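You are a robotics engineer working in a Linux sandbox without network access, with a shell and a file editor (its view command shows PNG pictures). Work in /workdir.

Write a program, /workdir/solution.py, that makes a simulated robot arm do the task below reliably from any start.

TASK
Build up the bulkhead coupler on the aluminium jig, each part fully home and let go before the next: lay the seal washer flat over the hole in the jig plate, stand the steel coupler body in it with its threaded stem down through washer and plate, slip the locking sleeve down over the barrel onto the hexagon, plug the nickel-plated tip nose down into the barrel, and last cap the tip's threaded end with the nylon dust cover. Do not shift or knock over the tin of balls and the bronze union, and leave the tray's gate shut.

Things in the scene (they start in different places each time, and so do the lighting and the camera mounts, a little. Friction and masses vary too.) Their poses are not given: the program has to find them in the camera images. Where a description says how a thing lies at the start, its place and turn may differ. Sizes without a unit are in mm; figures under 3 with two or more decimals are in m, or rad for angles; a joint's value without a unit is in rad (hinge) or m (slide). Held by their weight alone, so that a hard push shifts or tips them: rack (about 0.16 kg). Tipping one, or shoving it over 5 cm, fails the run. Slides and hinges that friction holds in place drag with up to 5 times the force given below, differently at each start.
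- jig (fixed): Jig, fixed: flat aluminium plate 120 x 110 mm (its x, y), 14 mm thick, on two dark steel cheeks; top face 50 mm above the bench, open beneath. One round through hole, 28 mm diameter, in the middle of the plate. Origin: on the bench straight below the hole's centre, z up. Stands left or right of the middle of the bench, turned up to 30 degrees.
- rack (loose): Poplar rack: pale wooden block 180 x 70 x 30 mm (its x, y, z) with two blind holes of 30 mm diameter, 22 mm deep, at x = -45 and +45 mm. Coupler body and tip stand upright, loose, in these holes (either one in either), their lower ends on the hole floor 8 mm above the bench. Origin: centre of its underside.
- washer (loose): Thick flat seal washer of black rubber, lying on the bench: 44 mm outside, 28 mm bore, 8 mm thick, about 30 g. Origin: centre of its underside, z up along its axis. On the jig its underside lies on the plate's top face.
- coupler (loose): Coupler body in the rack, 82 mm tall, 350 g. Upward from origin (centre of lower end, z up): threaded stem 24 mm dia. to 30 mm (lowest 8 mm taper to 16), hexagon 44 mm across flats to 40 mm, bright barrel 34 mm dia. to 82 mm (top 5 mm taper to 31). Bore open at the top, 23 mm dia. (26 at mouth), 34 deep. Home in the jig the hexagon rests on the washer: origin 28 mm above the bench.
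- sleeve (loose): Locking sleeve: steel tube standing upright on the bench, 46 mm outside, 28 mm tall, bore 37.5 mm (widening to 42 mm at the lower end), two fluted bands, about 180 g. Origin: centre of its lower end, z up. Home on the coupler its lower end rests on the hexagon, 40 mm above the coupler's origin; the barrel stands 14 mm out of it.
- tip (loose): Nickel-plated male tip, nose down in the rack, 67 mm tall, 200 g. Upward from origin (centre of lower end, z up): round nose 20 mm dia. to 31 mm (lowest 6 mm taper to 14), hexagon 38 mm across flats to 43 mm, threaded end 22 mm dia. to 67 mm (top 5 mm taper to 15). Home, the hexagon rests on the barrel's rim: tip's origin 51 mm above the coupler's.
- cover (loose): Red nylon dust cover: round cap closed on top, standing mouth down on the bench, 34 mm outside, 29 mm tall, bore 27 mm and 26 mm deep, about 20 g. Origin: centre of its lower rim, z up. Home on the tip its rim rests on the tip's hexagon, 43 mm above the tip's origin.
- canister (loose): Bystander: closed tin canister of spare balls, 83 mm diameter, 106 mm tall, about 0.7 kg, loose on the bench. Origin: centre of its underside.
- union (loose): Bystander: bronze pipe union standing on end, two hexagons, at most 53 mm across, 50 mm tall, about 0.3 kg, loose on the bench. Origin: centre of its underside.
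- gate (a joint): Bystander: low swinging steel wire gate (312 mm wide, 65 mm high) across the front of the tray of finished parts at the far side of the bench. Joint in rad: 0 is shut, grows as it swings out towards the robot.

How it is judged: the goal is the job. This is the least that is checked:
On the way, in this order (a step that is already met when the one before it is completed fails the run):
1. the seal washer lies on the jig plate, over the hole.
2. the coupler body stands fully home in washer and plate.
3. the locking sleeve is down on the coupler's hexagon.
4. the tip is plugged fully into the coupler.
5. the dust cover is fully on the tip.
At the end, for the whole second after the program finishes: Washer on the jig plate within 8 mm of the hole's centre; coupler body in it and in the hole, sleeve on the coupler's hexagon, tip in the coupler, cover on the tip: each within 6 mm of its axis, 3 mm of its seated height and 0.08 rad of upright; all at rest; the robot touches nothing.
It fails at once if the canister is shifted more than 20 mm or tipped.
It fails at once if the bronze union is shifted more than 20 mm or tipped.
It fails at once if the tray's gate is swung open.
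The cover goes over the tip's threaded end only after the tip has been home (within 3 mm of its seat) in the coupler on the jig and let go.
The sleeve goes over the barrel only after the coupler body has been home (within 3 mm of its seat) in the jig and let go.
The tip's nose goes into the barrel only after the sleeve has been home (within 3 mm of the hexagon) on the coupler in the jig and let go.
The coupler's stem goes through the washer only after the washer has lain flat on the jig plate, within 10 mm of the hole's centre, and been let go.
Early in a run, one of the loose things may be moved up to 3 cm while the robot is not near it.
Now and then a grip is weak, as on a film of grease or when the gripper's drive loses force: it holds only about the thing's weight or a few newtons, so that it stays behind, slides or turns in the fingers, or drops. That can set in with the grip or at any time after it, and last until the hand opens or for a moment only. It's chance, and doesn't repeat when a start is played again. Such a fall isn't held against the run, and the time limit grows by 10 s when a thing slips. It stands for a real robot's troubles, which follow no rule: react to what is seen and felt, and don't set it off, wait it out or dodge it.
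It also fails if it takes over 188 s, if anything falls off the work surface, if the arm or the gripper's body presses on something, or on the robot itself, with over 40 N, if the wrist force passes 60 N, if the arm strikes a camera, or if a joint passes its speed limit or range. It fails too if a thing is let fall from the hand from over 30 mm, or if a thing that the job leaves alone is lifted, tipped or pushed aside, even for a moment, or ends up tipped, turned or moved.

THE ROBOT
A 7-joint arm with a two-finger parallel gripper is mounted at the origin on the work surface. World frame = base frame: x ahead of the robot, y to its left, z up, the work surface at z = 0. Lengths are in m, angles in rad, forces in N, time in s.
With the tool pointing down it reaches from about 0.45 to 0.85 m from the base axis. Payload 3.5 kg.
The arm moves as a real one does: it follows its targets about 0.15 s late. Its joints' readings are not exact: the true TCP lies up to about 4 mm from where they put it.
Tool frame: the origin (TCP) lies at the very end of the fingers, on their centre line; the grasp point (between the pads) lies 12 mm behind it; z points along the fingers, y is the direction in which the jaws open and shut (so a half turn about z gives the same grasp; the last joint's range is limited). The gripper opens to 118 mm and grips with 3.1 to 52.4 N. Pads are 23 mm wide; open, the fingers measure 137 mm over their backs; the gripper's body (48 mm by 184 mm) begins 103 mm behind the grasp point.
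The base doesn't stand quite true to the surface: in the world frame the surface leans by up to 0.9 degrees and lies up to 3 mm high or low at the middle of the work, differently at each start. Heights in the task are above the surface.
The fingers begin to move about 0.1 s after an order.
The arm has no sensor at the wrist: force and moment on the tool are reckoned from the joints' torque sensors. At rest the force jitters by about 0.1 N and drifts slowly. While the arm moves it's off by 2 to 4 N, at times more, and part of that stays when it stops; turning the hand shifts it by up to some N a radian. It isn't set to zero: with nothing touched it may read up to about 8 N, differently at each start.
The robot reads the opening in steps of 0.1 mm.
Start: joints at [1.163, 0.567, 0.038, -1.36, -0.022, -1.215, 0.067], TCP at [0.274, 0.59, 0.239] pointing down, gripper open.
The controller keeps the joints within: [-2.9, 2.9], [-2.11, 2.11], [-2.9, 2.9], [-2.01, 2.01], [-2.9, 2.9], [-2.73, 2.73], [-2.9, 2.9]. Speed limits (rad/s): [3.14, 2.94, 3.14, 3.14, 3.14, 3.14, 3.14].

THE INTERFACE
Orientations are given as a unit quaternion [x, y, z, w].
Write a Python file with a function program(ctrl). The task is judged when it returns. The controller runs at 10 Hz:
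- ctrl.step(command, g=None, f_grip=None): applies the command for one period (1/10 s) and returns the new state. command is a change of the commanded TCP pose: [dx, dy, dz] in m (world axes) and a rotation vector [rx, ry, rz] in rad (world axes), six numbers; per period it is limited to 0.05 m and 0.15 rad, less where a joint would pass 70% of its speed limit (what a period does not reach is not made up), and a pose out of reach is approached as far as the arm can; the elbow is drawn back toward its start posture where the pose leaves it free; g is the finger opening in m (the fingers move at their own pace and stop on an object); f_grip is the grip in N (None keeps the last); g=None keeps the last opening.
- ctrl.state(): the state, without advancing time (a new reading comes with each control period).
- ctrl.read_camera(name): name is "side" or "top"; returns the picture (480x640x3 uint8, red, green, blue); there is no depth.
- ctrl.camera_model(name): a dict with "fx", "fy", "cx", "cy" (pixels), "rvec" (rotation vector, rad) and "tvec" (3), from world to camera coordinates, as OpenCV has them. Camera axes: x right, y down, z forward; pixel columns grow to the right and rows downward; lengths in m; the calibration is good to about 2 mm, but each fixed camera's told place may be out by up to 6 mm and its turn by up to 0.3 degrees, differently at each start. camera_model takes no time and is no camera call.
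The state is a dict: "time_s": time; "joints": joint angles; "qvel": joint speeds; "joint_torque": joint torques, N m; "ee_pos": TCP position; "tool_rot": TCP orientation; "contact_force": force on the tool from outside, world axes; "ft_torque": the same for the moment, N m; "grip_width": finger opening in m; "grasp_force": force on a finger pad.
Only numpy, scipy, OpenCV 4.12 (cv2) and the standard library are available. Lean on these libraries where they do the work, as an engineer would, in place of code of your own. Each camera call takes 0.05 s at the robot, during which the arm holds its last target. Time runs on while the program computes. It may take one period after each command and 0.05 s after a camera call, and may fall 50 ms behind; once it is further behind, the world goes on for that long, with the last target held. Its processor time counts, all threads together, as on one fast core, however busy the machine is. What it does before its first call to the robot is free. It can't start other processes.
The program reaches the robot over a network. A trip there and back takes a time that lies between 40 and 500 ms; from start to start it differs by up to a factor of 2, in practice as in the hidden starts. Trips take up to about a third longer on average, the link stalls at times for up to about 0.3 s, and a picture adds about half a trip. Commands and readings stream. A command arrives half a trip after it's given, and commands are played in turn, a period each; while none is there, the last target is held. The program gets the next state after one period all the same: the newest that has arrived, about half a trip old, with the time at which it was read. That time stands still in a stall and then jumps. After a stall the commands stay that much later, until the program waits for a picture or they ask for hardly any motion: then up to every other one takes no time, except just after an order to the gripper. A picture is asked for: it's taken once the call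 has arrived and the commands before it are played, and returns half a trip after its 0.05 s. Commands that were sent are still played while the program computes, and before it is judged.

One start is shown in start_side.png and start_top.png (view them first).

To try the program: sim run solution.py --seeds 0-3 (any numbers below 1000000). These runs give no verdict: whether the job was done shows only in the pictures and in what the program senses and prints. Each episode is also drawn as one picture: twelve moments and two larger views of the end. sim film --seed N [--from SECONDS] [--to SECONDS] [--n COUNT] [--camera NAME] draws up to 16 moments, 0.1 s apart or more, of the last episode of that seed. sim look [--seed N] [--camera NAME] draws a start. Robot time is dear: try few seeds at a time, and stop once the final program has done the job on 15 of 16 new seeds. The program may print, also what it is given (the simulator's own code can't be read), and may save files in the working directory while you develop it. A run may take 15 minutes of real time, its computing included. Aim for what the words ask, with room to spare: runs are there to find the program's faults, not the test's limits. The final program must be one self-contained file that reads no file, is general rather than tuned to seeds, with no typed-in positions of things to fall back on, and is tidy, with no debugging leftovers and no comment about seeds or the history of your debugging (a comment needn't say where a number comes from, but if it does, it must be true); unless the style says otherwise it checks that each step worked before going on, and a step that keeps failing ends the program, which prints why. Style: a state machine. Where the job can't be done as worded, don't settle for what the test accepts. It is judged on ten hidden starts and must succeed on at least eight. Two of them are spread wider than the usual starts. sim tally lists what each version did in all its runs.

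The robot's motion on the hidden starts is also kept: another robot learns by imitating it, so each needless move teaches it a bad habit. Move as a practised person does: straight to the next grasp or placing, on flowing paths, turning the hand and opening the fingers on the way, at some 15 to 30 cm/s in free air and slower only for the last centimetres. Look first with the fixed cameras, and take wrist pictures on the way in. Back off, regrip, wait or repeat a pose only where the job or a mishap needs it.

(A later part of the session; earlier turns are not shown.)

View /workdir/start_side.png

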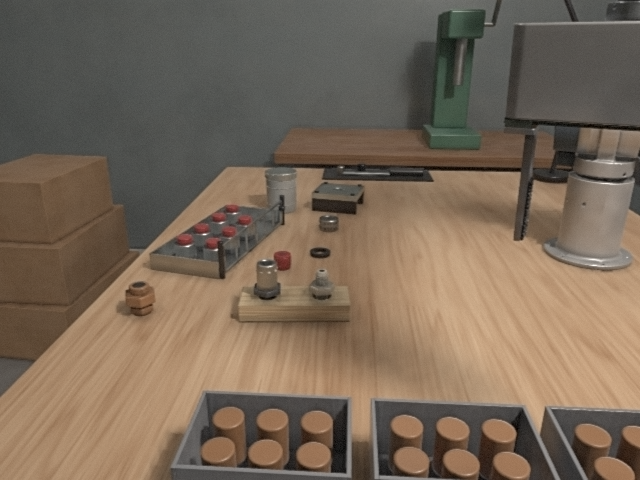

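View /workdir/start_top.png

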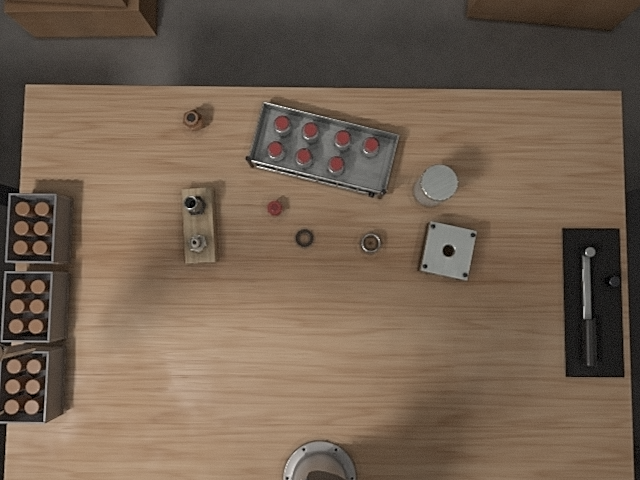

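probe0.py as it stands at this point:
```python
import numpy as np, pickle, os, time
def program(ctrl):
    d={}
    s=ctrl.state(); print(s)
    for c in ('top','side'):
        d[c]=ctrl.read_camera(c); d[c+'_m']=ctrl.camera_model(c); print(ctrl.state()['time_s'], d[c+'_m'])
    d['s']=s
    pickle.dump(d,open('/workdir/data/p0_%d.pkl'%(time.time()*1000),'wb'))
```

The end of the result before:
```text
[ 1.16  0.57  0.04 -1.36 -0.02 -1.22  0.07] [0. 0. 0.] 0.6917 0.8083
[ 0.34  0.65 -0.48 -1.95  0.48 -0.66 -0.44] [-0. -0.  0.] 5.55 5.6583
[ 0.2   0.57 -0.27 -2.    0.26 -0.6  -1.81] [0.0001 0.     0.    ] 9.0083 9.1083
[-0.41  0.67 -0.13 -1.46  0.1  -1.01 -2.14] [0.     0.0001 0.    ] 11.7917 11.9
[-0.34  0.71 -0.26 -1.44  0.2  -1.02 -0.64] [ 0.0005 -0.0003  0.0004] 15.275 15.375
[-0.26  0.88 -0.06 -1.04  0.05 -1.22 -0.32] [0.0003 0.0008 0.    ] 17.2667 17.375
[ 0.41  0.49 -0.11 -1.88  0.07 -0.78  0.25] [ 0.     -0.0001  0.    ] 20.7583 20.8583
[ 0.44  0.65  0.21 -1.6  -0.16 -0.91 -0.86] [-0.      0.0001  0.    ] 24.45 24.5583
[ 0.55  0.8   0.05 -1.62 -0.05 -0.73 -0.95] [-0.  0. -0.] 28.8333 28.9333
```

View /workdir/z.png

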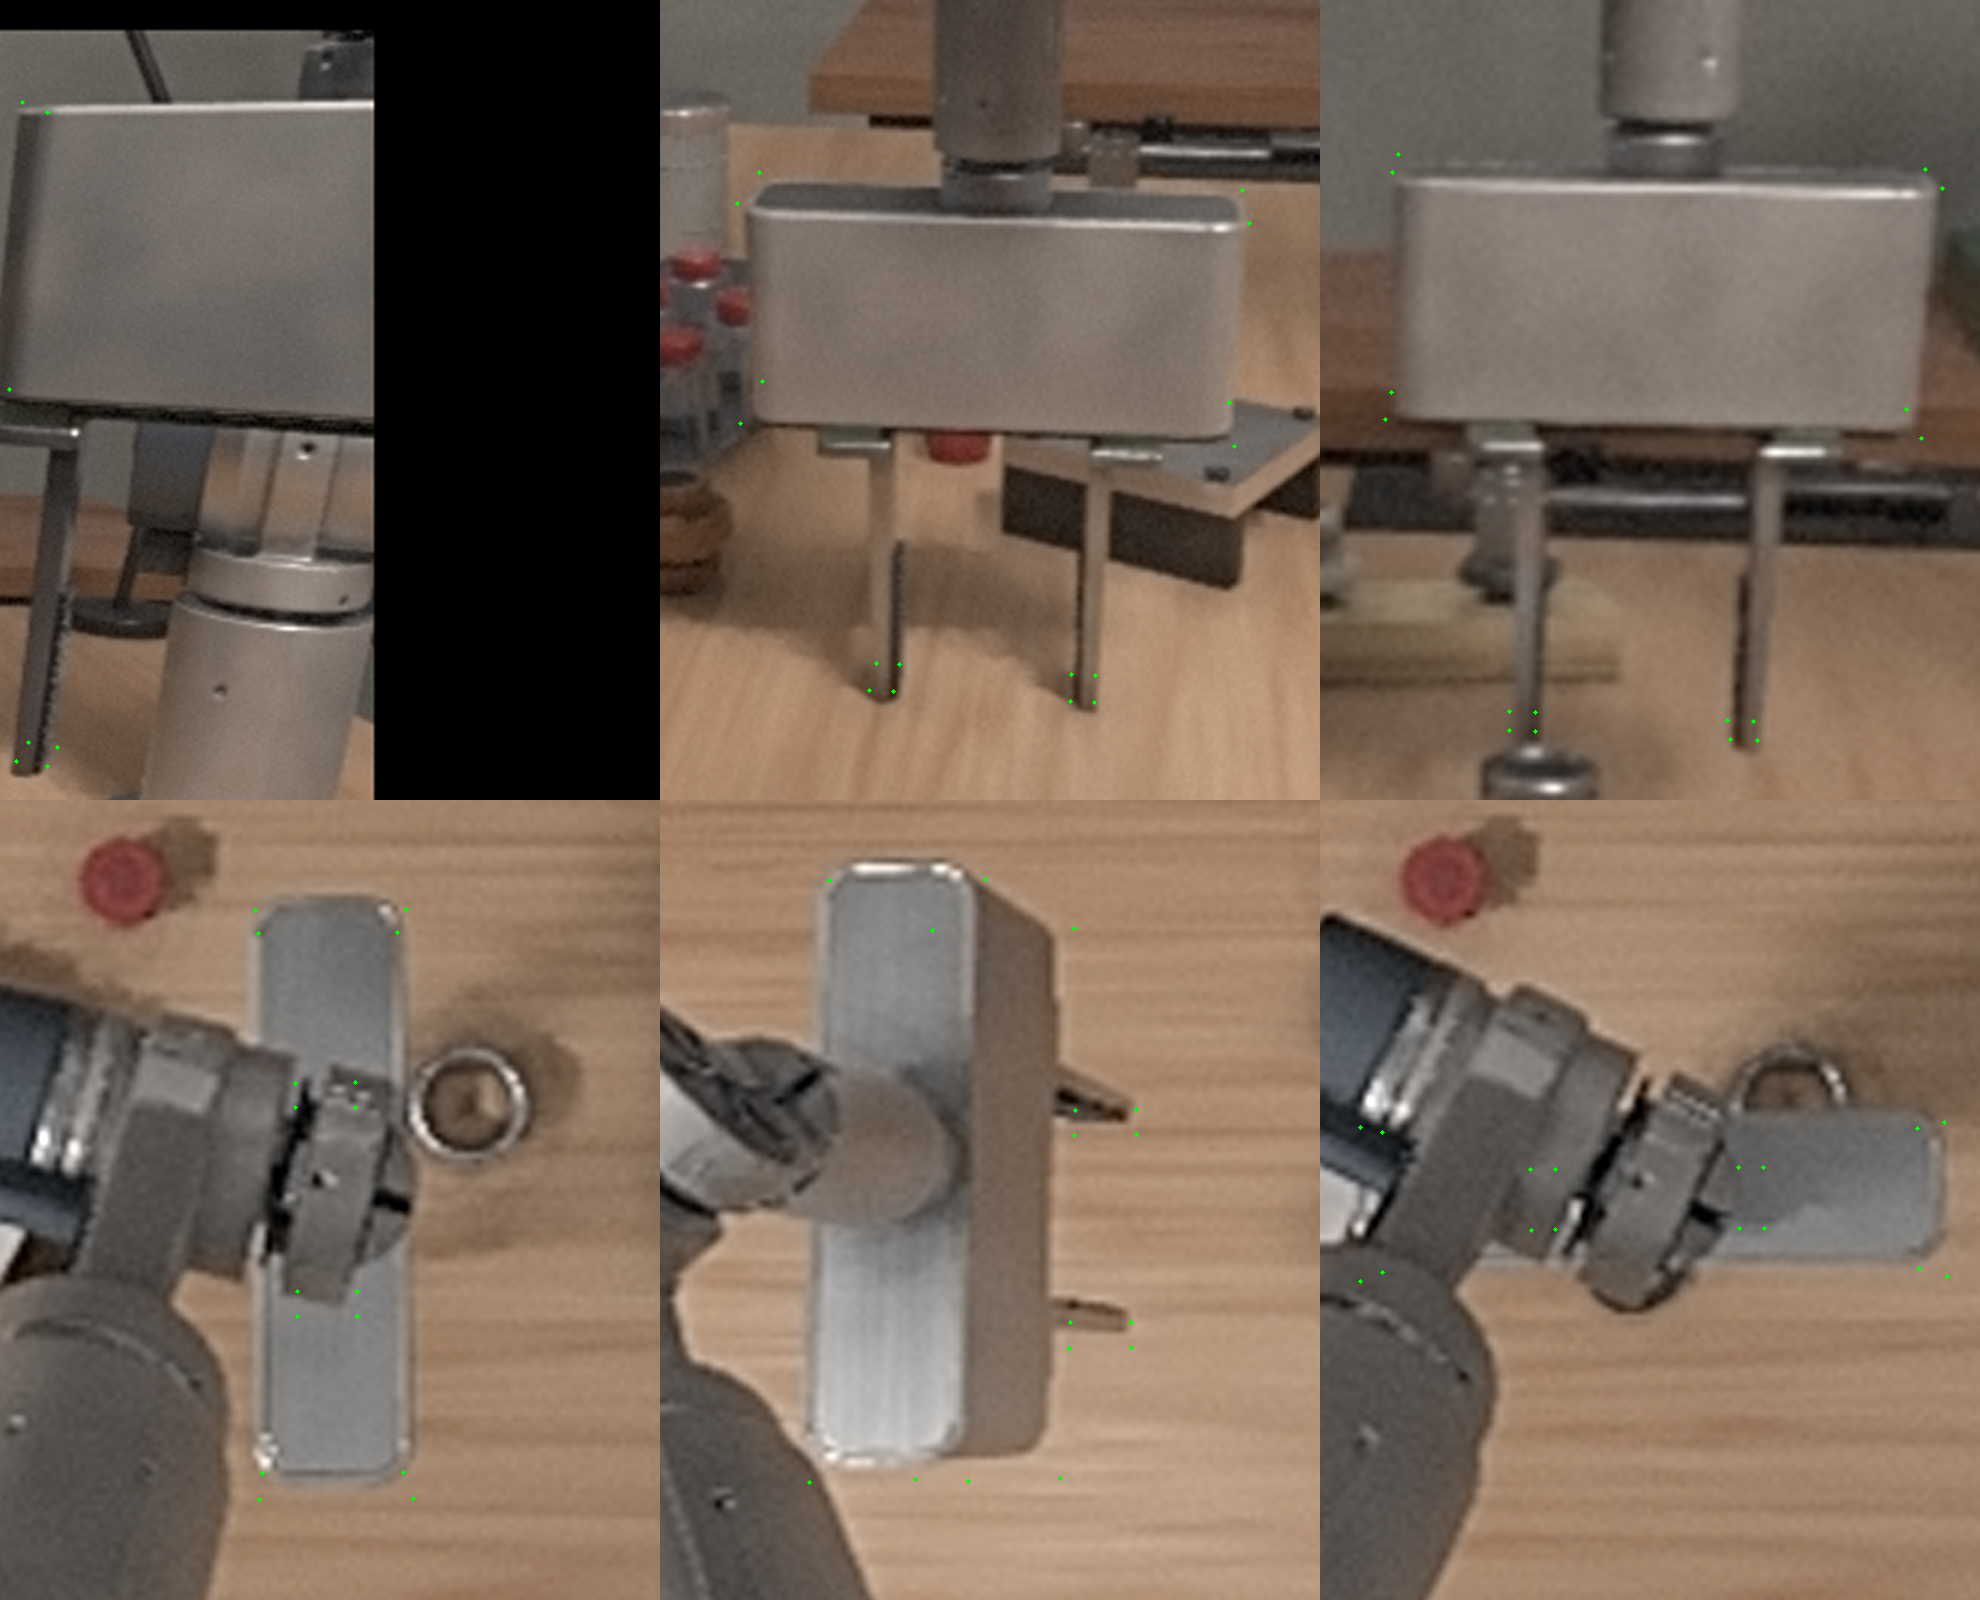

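```bash
cd /workdir; (for s in $(seq 24 79); do f=$(sim look --seed $s --camera top | awk '{print $2}'); mv $f looks/top_$s.png; done) ; sim run probe0.py --seeds 2-11 | grep -E "^seed"; cat > t2.py <<'E'
import cv2,numpy as np
rows=[]
for s in (0,3,6,9,2):
    I=cv2.imread(f'looks/top_{s}.png')[:,:,::-1].astype(np.float32)
    l=np.log(cv2.GaussianBlur(I,(0,0),0.7)+8)
    w=np.median(l[120:400,120:520].reshape(-1,3),0)
    L=(l-w).mean(2);G=1-(l[...,0]-l[...,2])/(w[0]-w[2]);Rd=(l[...,0]-l[...,1])-(w[0]-w[1])
    print(np.exp(w))
    rows.append(np.hstack([np.clip(a,0,255).astype(np.uint8)[130:350,160:500] for a in (160+L*100,60+G*150,100+Rd*300)]))
cv2.imwrite('z.png',cv2.resize(np.vstack(rows),None,fx=1.8,fy=1.8))
E
python3 t2.py
```

View /workdir/z.png

```text
seed 2: ran (1.82 s)
seed 3: ran (1.63 s)
seed 4: ran (1.68 s)
seed 5: ran (1.86 s)
seed 6: ran (1.76 s)
seed 7: ran (1.64 s)
seed 8: ran (1.77 s)
seed 9: ran (1.61 s)
seed 10: ran (1.69 s)
seed 11: ran (1.69 s)
[155.47382  127.58034  105.037155]
[147.53125 124.68617 100.46006]
[147.09532  122.71529  101.602196]
[152.98038  124.318275 100.39705 ]
[145.78069 120.54093  95.69707]
```

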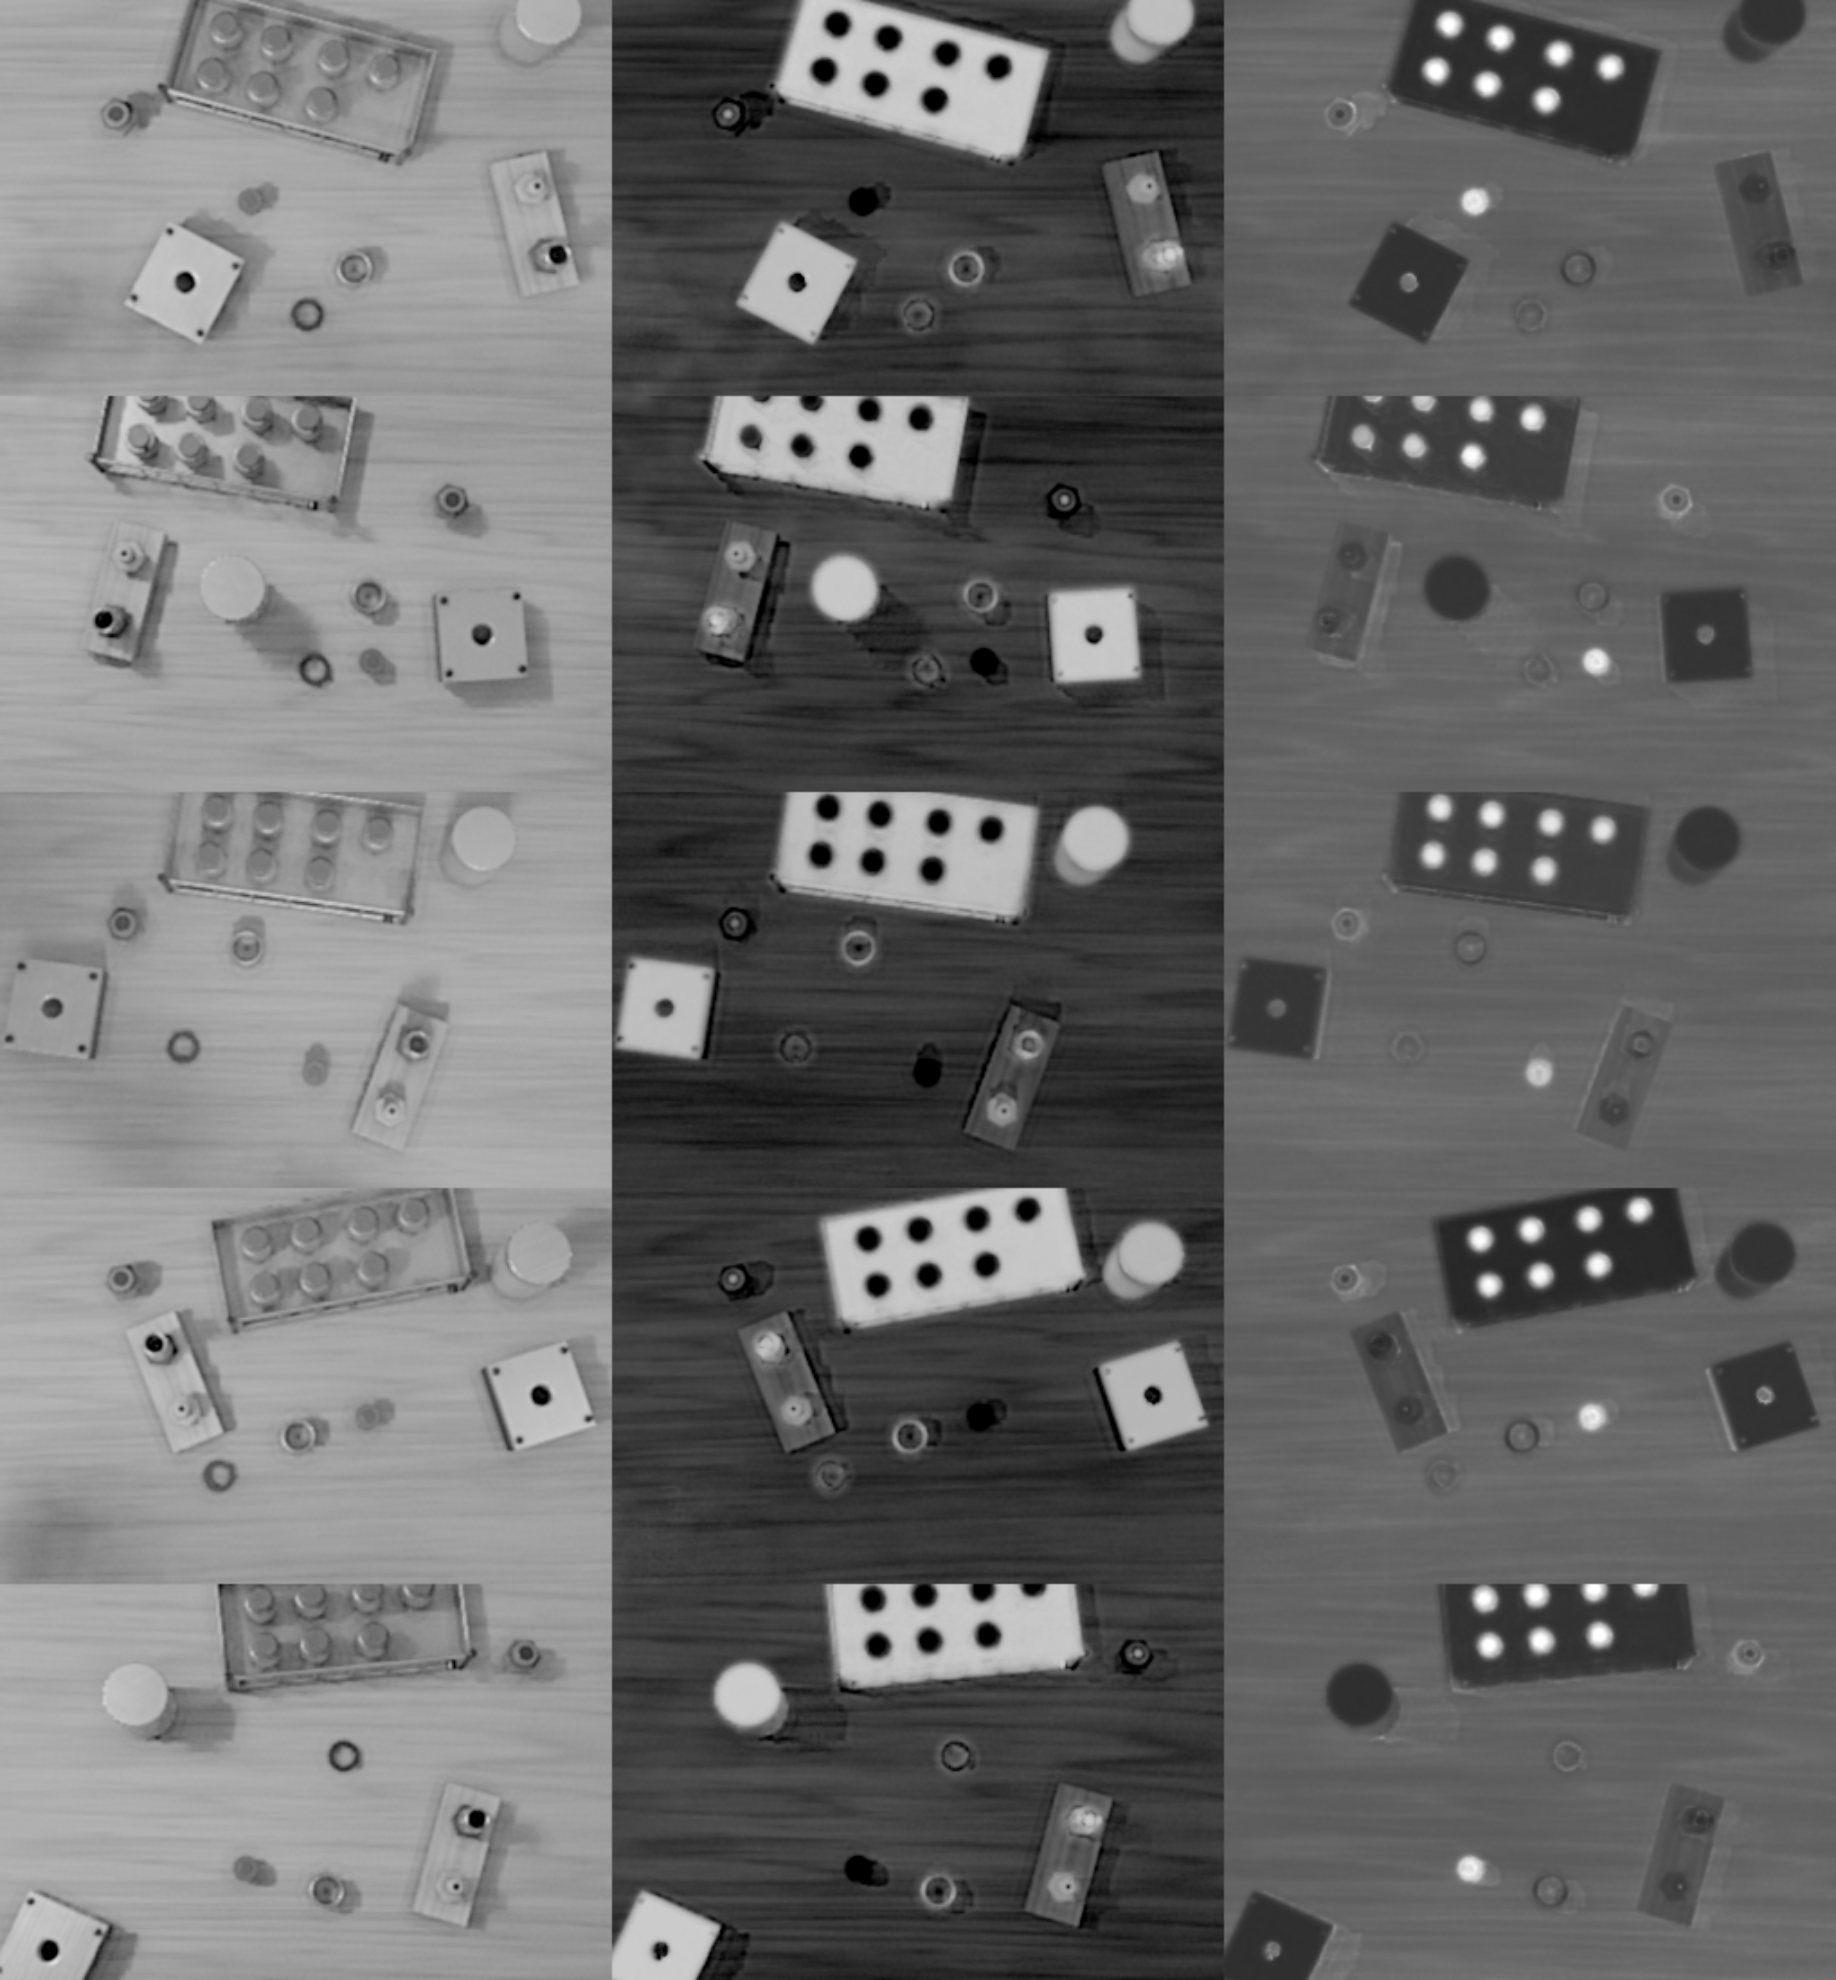

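```bash
cd /workdir; cat > vis.py <<'E'
from dataclasses import dataclass

import cv2
import numpy as np
from scipy.optimize import least_squares
from scipy.spatial.transform import Rotation

cv2.setNumThreads(1)
MM = 1e-3
UP = np.array([0.0, 0.0, 1.0])


def unit(v):
    return v / np.linalg.norm(v, axis=-1, keepdims=True)


def turn(yaw):
    return Rotation.from_euler("z", yaw).as_matrix()


# ---------------------------------------------------------------- shapes

class Prism:
    """Convex polygon (anticlockwise, mm) drawn out from z0 to z1. A hole shows only its upper rim."""

    def __init__(self, polygon, z0, z1, hole=False, shade=0):
        self.corners = np.asarray(polygon, float) * MM
        self.z0, self.z1, self.hole, self.shade = z0 * MM, z1 * MM, hole, shade
        self.sides = np.roll(self.corners, -1, 0) - self.corners
        self.normals = unit(np.c_[self.sides[:, 1], -self.sides[:, 0]])
        self.planes = np.r_[np.c_[self.normals, np.zeros(len(self.sides))], [UP, -UP]]
        self.offsets = np.r_[(self.normals * self.corners).sum(1), self.z1, -self.z0]
        counts = np.ceil(np.linalg.norm(self.sides, axis=1) / (4 * MM)).astype(int)
        self.side_of = np.repeat(np.arange(len(counts)), counts)
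        share = np.concatenate([(np.arange(n) + 0.5) / n for n in counts])
        self.rim = self.corners[self.side_of] + share[:, None] * self.sides[self.side_of]

    def edges(self, eye):
        """Rows of point, direction and shade along the edges that face the eye."""
        facing = self.planes @ eye > self.offsets
        rows = []
        for z, cap in ((self.z1, facing[-2]), (self.z0, facing[-1]))[:1 if self.hole else 2]:
            keep = facing[self.side_of] | cap
            n = keep.sum()
            rows.append(np.c_[self.rim[keep], np.full(n, z), self.sides[self.side_of[keep]], np.zeros(n),
                              np.full(n, self.shade if z == self.z1 else 0)])
        if not self.hole:
            zs = np.arange(self.z0 + 2 * MM, self.z1 - MM, 3 * MM)
            for corner in self.corners[facing[:-2] != np.roll(facing[:-2], 1)]:
                rows.append(np.c_[np.tile(corner, (len(zs), 1)), zs, np.tile([0, 0, 1, 0], (len(zs), 1))])
        return np.concatenate(rows)

    def hides(self, points, eye):
        """Which of the points the prism hides from the eye."""
        rate = (eye - points) @ self.planes.T + 1e-12
        cut = (self.offsets - 0.3 * MM - points @ self.planes.T) / rate
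        return np.where(rate < 0, cut, 0).max(1).clip(0) < np.where(rate > 0, cut, 1).min(1)


def disc(diameter, x=0, y=0, n=24):
    a = np.arange(n) * 2 * np.pi / n
    return np.c_[x + diameter / 2 * np.cos(a), y + diameter / 2 * np.sin(a)]


def box(dx, dy, x=0, y=0, radius=0):
    signs = [(1, 1), (-1, 1), (-1, -1), (1, -1)]
    arc = np.linspace(0, np.pi / 2, 4 if radius else 1)
    return [(x + sx * (dx / 2 - radius) + radius * np.cos(a + k * np.pi / 2),
             y + sy * (dy / 2 - radius) + radius * np.sin(a + k * np.pi / 2))
            for k, (sx, sy) in enumerate(signs) for a in arc]


SHAPES = {
    "jig": [Prism(box(120, 110), 36, 50), Prism(disc(28), 36, 50, hole=True)]
           + [Prism(box(120, 12, y=y), 0, 36) for y in (-49, 49)],
    "rack": [Prism(box(180, 70), 0, 30)],
    "washer": [Prism(disc(44), 0, 8, shade=1), Prism(disc(28), 0, 8, hole=True, shade=-1)],
    "coupler": [Prism(disc(24), 8, 30), Prism(disc(47), 30, 40), Prism(disc(34), 40, 80),
                Prism(disc(24), 48, 81, hole=True, shade=1)],
    "sleeve": [Prism(disc(46), 0, 28), Prism(disc(37.5), 0, 28, hole=True)],
    "tip": [Prism(disc(20), 4, 31), Prism(disc(41), 31, 43), Prism(disc(22), 43, 63),
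            Prism(disc(8, n=12), 60, 67, hole=True, shade=1)],
    "cover": [Prism(disc(34), 0, 29)],
    "canister": [Prism(disc(83, n=32), 0, 106)],
    "union": [Prism(disc(50), 0, 50)],
}
BODY = Prism(box(48, 184, radius=12), 115, 198)
WRIST = Prism(disc(66), 198, 400)


def hand_shape(opening):
    """The gripper in a frame at the TCP, z from the finger tips up to the wrist."""
    return [BODY] + [Prism(box(21, 9.5, y=s * (opening / MM + 9.5) / 2), 0, 105) for s in (-1, 1)]


@dataclass
class Solid:
    prisms: list
    pos: np.ndarray
    rot: np.ndarray

    def local(self, points):
        return (points - self.pos) @ self.rot

    def hides(self, points, eye):
        points, eye = self.local(points), self.local(eye)
        return np.any([p.hides(points, eye) for p in self.prisms if not p.hole], axis=0)

    def outline(self, eye, others=()):
        """Points, directions and shades of the edges that the eye can see."""
        rows = np.concatenate([p.edges(self.local(eye)) for p in self.prisms])
        points = rows[:, :3] @ self.rot.T + self.pos
        seen = ~np.any([s.hides(points, eye) for s in (self, *others)], axis=0)
        return points[seen], unit(rows[seen, 3:6]) @ self.rot.T, rows[seen, 6]


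# ---------------------------------------------------------------- cameras

class Camera:
    """Pinhole camera; `fix` corrects its told turn (3), place (3) and focal length (1)."""

    def __init__(self, model, fix=np.zeros(7)):
        told = cv2.Rodrigues(np.asarray(model["rvec"], float))[0]
        self.rot = cv2.Rodrigues(fix[:3])[0] @ told
        self.eye = -told.T @ model["tvec"] + fix[3:6]
        self.focal = np.array([model["fx"], model["fy"]]) * (1 + fix[6])
        self.centre = np.array([model["cx"], model["cy"]])

    def project(self, points):
        p = (points - self.eye) @ self.rot.T
        return p[..., :2] / p[..., 2:] * self.focal + self.centre

    def lift(self, pixels, heights, bench):
        """Where the pixels' rays pass the given heights above the bench (z at x = y = 0, and slopes)."""
        flat = (np.asarray(pixels, float) - self.centre) / self.focal
        rays = np.concatenate([flat, np.ones_like(flat[..., :1])], -1) @ self.rot
        normal = np.array([-bench[1], -bench[2], 1])
        return self.eye + rays * ((bench[0] + heights - self.eye @ normal) / (rays @ normal))[..., None]


@dataclass
class Match:
    shift: np.ndarray      # pixels from where the outline was expected
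    score: float           # mean edge strength along the outline, 0 to 1
    support: np.ndarray    # summed strength of the edges that fix the column and the row


def match_outline(image, camera, outline, reach, before=None):
    """Slide an outline up to `reach` pixels over the picture to where it lies best on edges.

    Edges that are also in the picture `before` don't count."""
    points, directions, shade = outline
    pixels = camera.project(points)
    along = unit(camera.project(points + MM * directions) - pixels)
    inside = np.all((pixels > reach) & (pixels < np.array(image.shape[1::-1]) - reach), axis=1)
    if inside.sum() < 12:
        return Match(np.zeros(2), 0.0, np.zeros(2))
    pixels, shade, normals = pixels[inside], shade[inside], (along[:, ::-1] * [-1, 1])[inside]
    pitch = 0.25
    half = int((reach * 1.42 + 2) / pitch)
    taps = (pixels[:, None] + normals[:, None] * (np.arange(-half, half + 1) * pitch)[:, None]).astype(np.float32)

    def slopes(picture):
        profile = cv2.remap(picture, taps, None, cv2.INTER_CUBIC, borderMode=cv2.BORDER_REPLICATE)
        profile = cv2.GaussianBlur(profile.astype(np.float32), (13, 1), 2.0)
        return np.gradient(profile, pitch, axis=1)

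    slope = slopes(image)
    size = np.sqrt((slope ** 2).mean(2))
    if before is not None:
        size = np.minimum(size, np.sqrt(((slope - slopes(before)) ** 2).mean(2)))
    size[shade[:, None] * slope.mean(2) < 0] = 0
    strength = size / (size + 15) * (1 + np.abs(shade[:, None]))

    def sample(shifts):
        at = normals @ shifts.T / pitch + half
        rows = np.broadcast_to(np.arange(len(at))[:, None], at.shape)
        return cv2.remap(strength.astype(np.float32), at.astype(np.float32), rows.astype(np.float32), cv2.INTER_LINEAR)

    best = np.zeros(2)
    for span, step in ((reach, 0.5), (0.5, 0.05)):
        ticks = np.arange(-span, span + step / 2, step)
        shifts = best + np.stack(np.meshgrid(ticks, ticks), -1).reshape(-1, 2)
        best = shifts[sample(shifts).sum(0).argmax()]
    found = sample(best[None])[:, 0]
    return Match(best, found.sum() / (1 + np.abs(shade)).sum(), found @ normals ** 2)


class TopView:
    """Colour maps of a top picture, relative to the bench's wood, and ring averages over them."""

    def __init__(self, image, camera):
        self.camera = camera
        corners = camera.project(np.array([[x, y, z] for x in (0.28, 0.98) for y in (-0.52, 0.52) for z in (0, 0.05)]))
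        self.origin, end = corners.min(0).clip(0).astype(int), corners.max(0).astype(int)
        crop = image[self.origin[1]:end[1], self.origin[0]:end[0]].astype(np.float32)
        logs = np.log(cv2.GaussianBlur(crop, (0, 0), 0.6) + 8)
        wood = np.median(logs[::4, ::4].reshape(-1, 3), axis=0)
        logs -= wood
        self.light = logs.mean(2)
        self.grey = ((logs[..., 2] - logs[..., 0]) / (wood[0] - wood[2])).clip(-0.3, 1)
        self.red = logs[..., 0] - logs[..., 1]

    def scale(self, height):
        """Pixels per mm at a height."""
        return self.camera.focal[0] * MM / (self.camera.eye[2] - height * MM)

    def ring(self, values, inner, outer, height):
        inner, outer = inner * self.scale(height), outer * self.scale(height)
        r = np.hypot(*np.mgrid[-int(outer) - 1:int(outer) + 2, -int(outer) - 1:int(outer) + 2])
        kernel = (outer + 0.5 - r).clip(0, 1) * ((r - inner + 0.5).clip(0, 1) if inner else 1)
        return cv2.filter2D(values, -1, (kernel / kernel.sum()).astype(np.float32))

    def contrast(self, values, band, others, height):
        """By how much a ring exceeds the highest of some other rings around the same centre."""
        return self.ring(values, *band, height) - np.max([self.ring(values, *o, height) for o in others], axis=0)

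    def likeness(self, name):
        """Map that peaks at the centre of the named thing's top."""
        grey, dark, red, h = self.grey, -self.light, self.red, MARK[name] / MM
        if name == "jig":
            return np.minimum(self.contrast(grey, (20, 50), [(0, 9)], h), self.ring(grey, 20, 50, h) - 0.3) \
                + 0.3 * self.contrast(dark, (0, 12), [(17, 40)], h).clip(max=1) - self.ring(red.clip(0), 0, 60, h) * 10
        if name == "canister":
            return self.contrast(grey, (0, 39), [(45, 56)], h) + self.ring(grey, 0, 12, h) - 1 \
                - self.ring(red.clip(0), 0, 45, h) * 10
        if name == "cover":
            return self.contrast(red, (0, 14), [(22, 30)], h) - self.ring(grey, 24, 34, h).clip(0)
        if name == "sleeve":
            return self.contrast(grey, (18, 23), [(0, 13), (28, 34)], h)
        if name == "washer":
            return self.contrast(dark, (15, 21), [(0, 11), (25, 30)], h)
        if name == "coupler":
            return self.contrast(grey, (0, 17), [(30, 40)], h) + self.contrast(dark, (0, 10), [(13, 17)], h).clip(max=0.5)
        if name == "tip":
            return self.contrast(grey, (0, 16), [(26, 34)], h) + self.contrast(dark, (0, 3), [(6, 10)], h).clip(max=0.3)
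        return self.contrast(red, (13, 23), [(0, 7), (30, 38)], h) * 3 + self.contrast(dark, (0, 23), [(30, 38)], h) / 2

    def distance(self, point):
        """Map of the distance (m) from a point, at that point's height."""
        u, v = self.camera.project(point) - self.origin
        rows, columns = np.ogrid[:self.grey.shape[0], :self.grey.shape[1]]
        return np.hypot(columns - u, rows - v) / self.scale(point[2] / MM) * MM

    def find(self, name, allowed):
        """Pixel and likeness of the best place for a thing."""
        _, peak, _, at = cv2.minMaxLoc(np.where(allowed, self.likeness(name), -9).astype(np.float32))
        return self.origin + at, peak

    def tray(self, allowed):
        """Mask of the largest grey patch."""
        mask = (((self.grey > 0.55) | (self.red > 0.3)) & allowed).astype(np.uint8)
        mask = cv2.morphologyEx(cv2.morphologyEx(mask, cv2.MORPH_CLOSE, np.ones((5, 5))), cv2.MORPH_OPEN, np.ones((9, 9)))
        caps = (self.red > 0.25).astype(np.uint8)
        _, labels = cv2.connectedComponents(mask)
        counts = np.bincount(labels[caps > 0], minlength=2)
        return labels == 1 + counts[1:].argmax()


MARK = {"jig": 50 * MM, "washer": 6 * MM, "coupler": 81 * MM, "sleeve": 24 * MM, "tip": 60 * MM,
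        "cover": 22 * MM, "canister": 106 * MM, "union": 40 * MM}
E
cat > t3.py <<'E'
from vis import *
import pickle,glob,time,sys
m=pickle.load(open(sorted(glob.glob('data/p0*'))[0],'rb'))['top_m'];cam=Camera(m);B=np.zeros(3)
def detect(im):
    v=TopView(im,cam); out={}
    rows,cols=np.mgrid[:v.grey.shape[0],:v.grey.shape[1]]
    W=cam.lift(np.stack([cols,rows],-1)+v.origin,0.03,B)
    free=(W[...,0]>0.3)&(W[...,0]<0.93)&(abs(W[...,1])<0.5)
    def take(n,r,extra=True,h=0):
        nonlocal free
        px,sc=v.find(n,free&extra);p=cam.lift(px,MARK[n]+h,B);out[n]=(px,sc,p);free=free&(v.distance(p)>r)
    take('jig',0.085);take('canister',0.05)
    t=v.tray(free); free&=~cv2.dilate(t.astype(np.uint8),np.ones((11,11))).astype(bool)
    take('cover',0.035);take('coupler',0.04,h=.008)
    d=v.distance(out['coupler'][2]);take('tip',0.04,(d>0.07)&(d<0.11),h=.008)
    take('sleeve',0.04);take('washer',0.04);take('union',0.03)
    return out,t,v
S={};ims=[]
for s in range(80):
    im=cv2.imread(f'looks/top_{s}.png')[:,:,::-1].copy();t0=time.process_time();o,t,v=detect(im);dt=time.process_time()-t0
    for i,(n,(px,sc,p)) in enumerate(o.items()):
        S.setdefault(n,[]).append((sc,*p[:2]));cv2.putText(im,n[:3],tuple(px),0,0.45,(0,255,255),1);cv2.circle(im,tuple(px),1,(0,255,0),-1)
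    cv2.drawContours(im,[c+v.origin for c in cv2.findContours(t.astype(np.uint8),0,1)[0]],-1,(0,255,0))
    ims.append(im[90:380,130:520,::-1])
print(dt)
for n,a in S.items():
    a=np.array(a);print(n,np.sort(a[:,0])[[0,1,2,40,-1]].round(2),np.argsort(a[:,0])[:3],a[:,1:].min(0).round(2),a[:,1:].max(0).round(2))
for k in range(2): cv2.imwrite(f'z{k}.png',np.vstack([np.hstack(ims[k*40+i*5:k*40+i*5+5]) for i in range(8)]))
E
python3 t3.py
```

View /workdir/z0.png

```text
0.22679685900000024
jig [0.79 0.82 0.82 0.91 1.  ] [ 9 20  6] [ 0.37 -0.39] [0.67 0.36]
canister [0.46 0.48 0.57 0.75 1.01] [41  9 50] [ 0.55 -0.34] [0.82 0.36]
cover [0.23 0.24 0.25 0.36 0.44] [71 25 63] [ 0.43 -0.16] [0.71 0.14]
coupler [0.69 0.69 0.71 1.07 1.28] [79 41 19] [ 0.32 -0.41] [0.68 0.39]
tip [0.59 0.61 0.61 0.72 0.82] [76 40 71] [ 0.31 -0.38] [0.66 0.37]
sleeve [0.25 0.26 0.27 0.43 0.63] [58 79 40] [ 0.41 -0.16] [0.7  0.12]
washer [0.38 0.42 0.43 0.63 0.88] [71 54 72] [ 0.42 -0.15] [0.71 0.14]
union [0.19 0.19 0.2  0.37 0.54] [68 21 13] [ 0.39 -0.36] [0.86 0.35]
```

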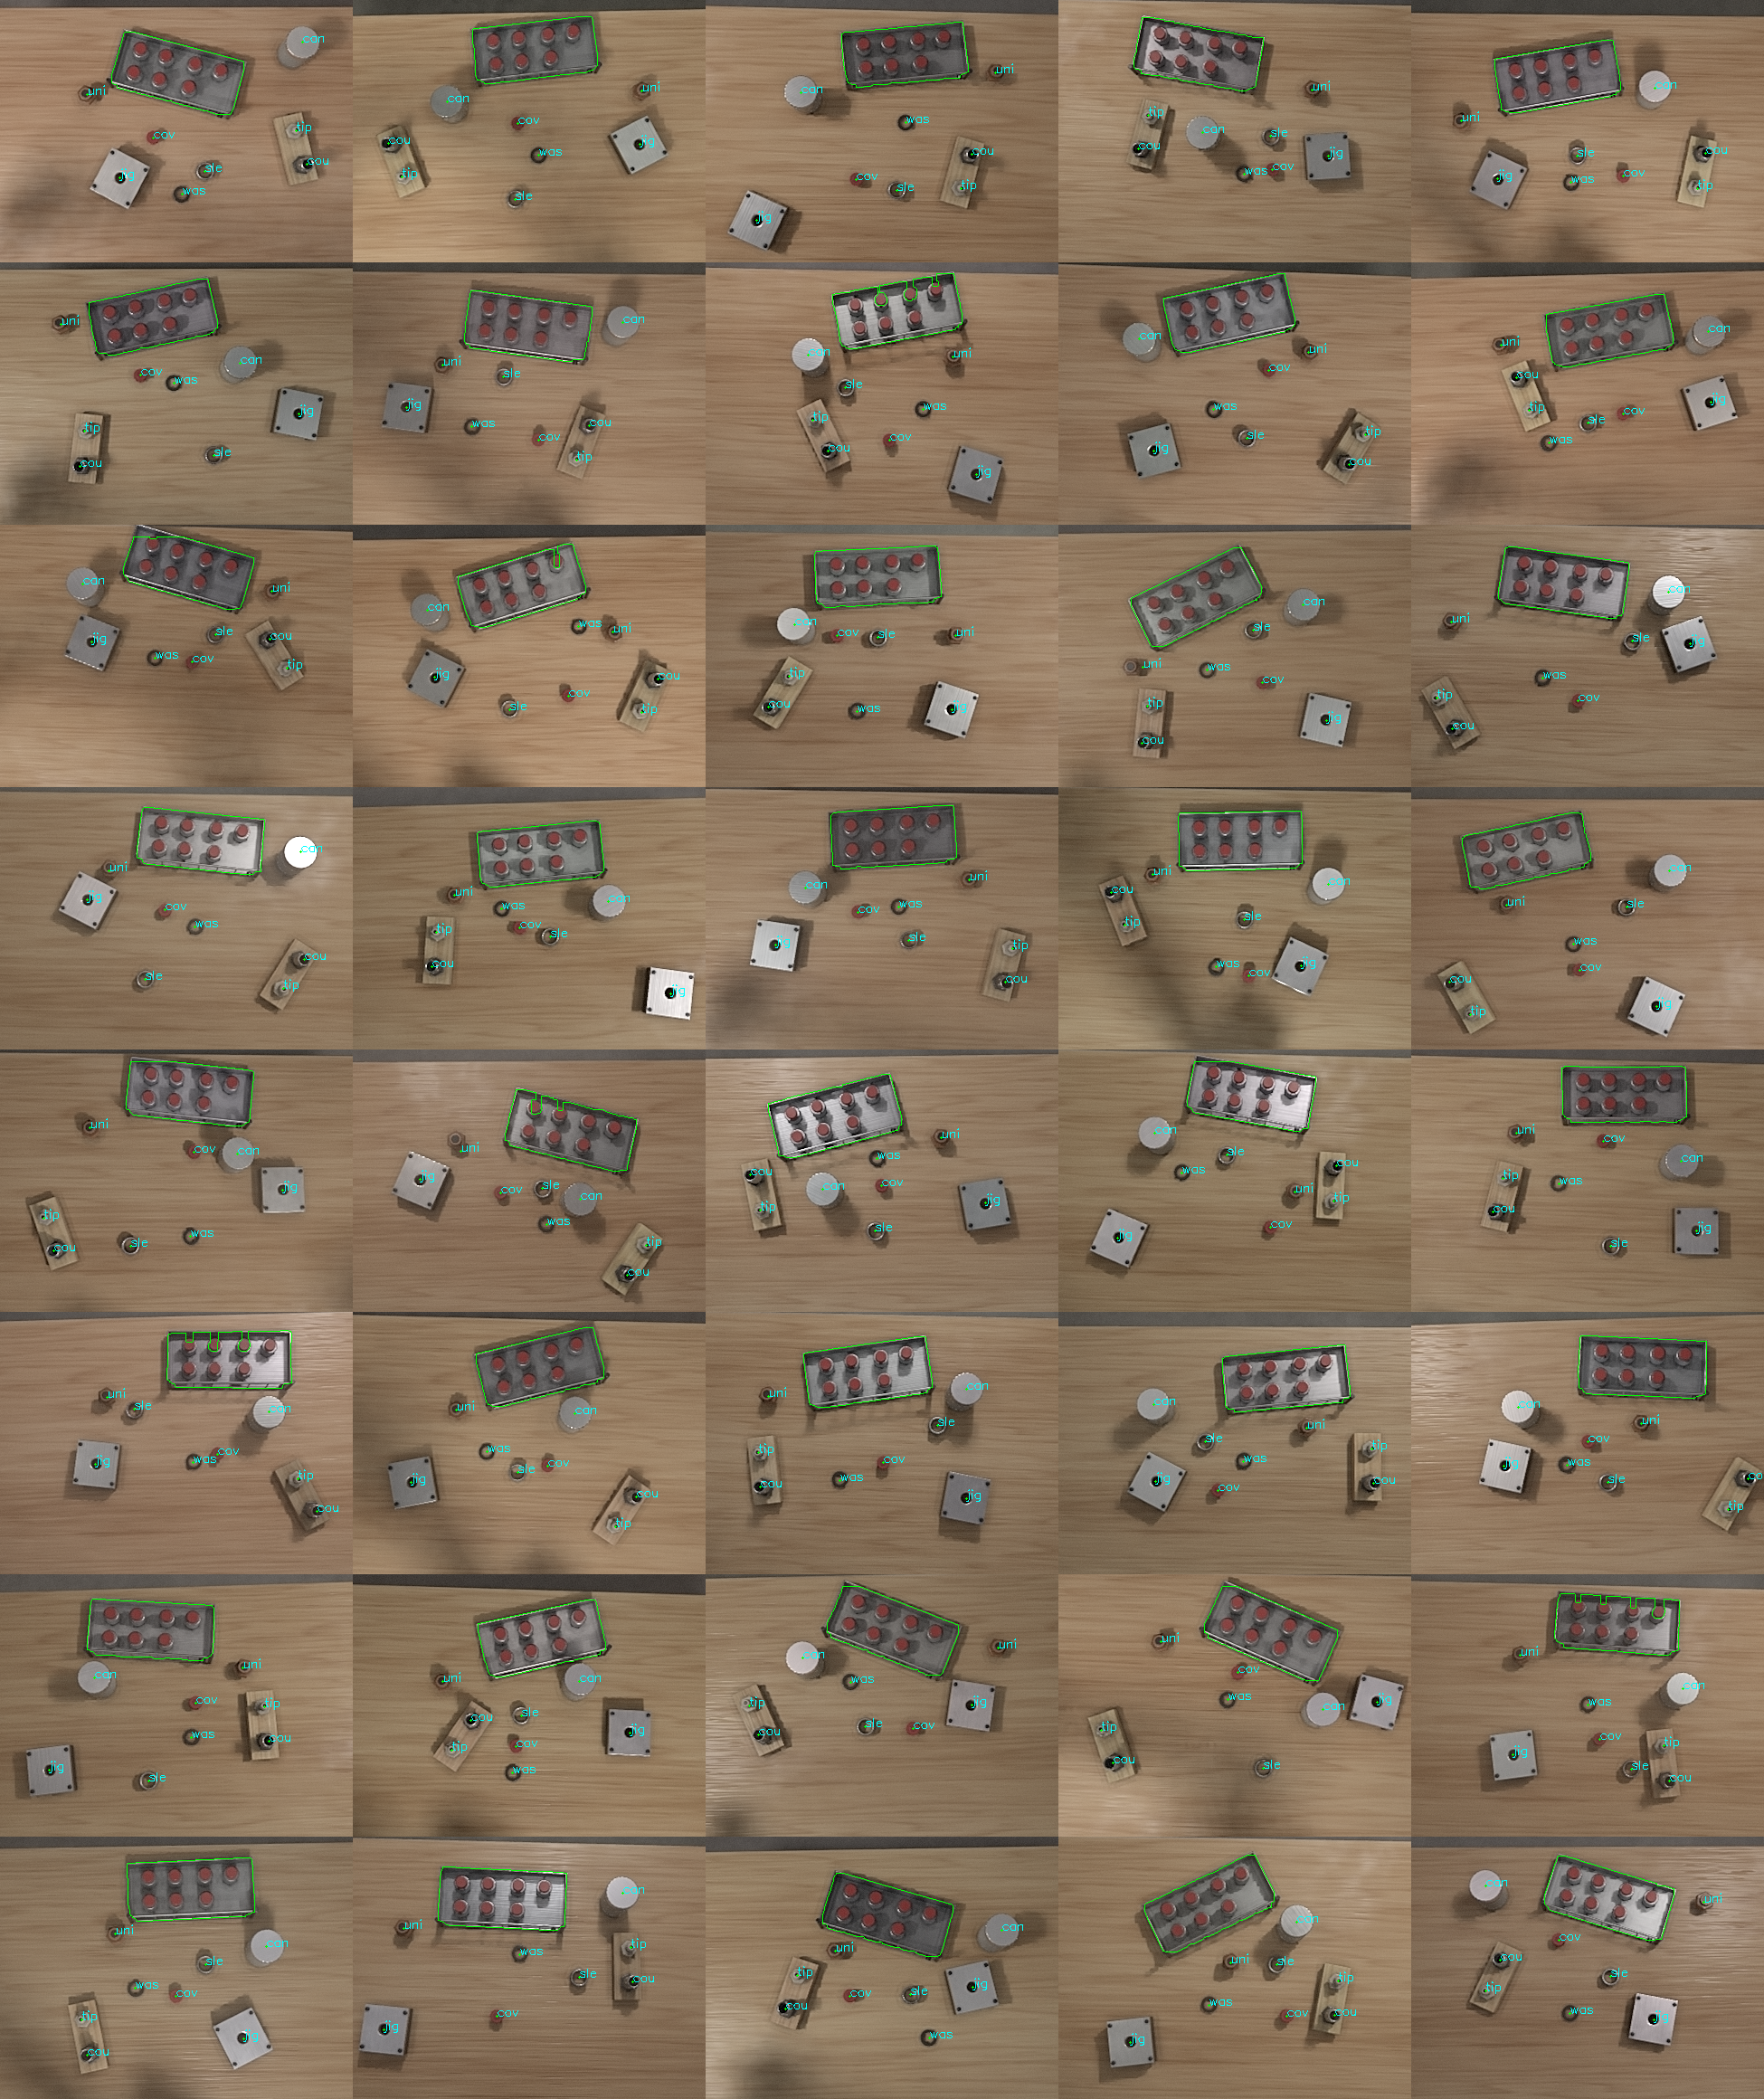

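```bash
cd /workdir; cat >> t3.py <<'E'
rows=[]
for n in ('union','coupler','tip','sleeve','washer','jig'):
    r=[]
    for s in (13,21,68,6,9,41,79,19,58,71):
        im=cv2.imread(f'looks/top_{s}.png');o,_,_=detect(im[:,:,::-1].copy());u,v=o[n][0];h=36 if n=='jig' else 18
        r.append(cv2.resize(im[v-h:v+h+1,u-h:u+h+1],(190,190),interpolation=cv2.INTER_CUBIC))
    rows.append(np.hstack(r))
cv2.imwrite('z.png',np.vstack(rows))
E
python3 t3.py >/dev/null
```

View /workdir/z.png

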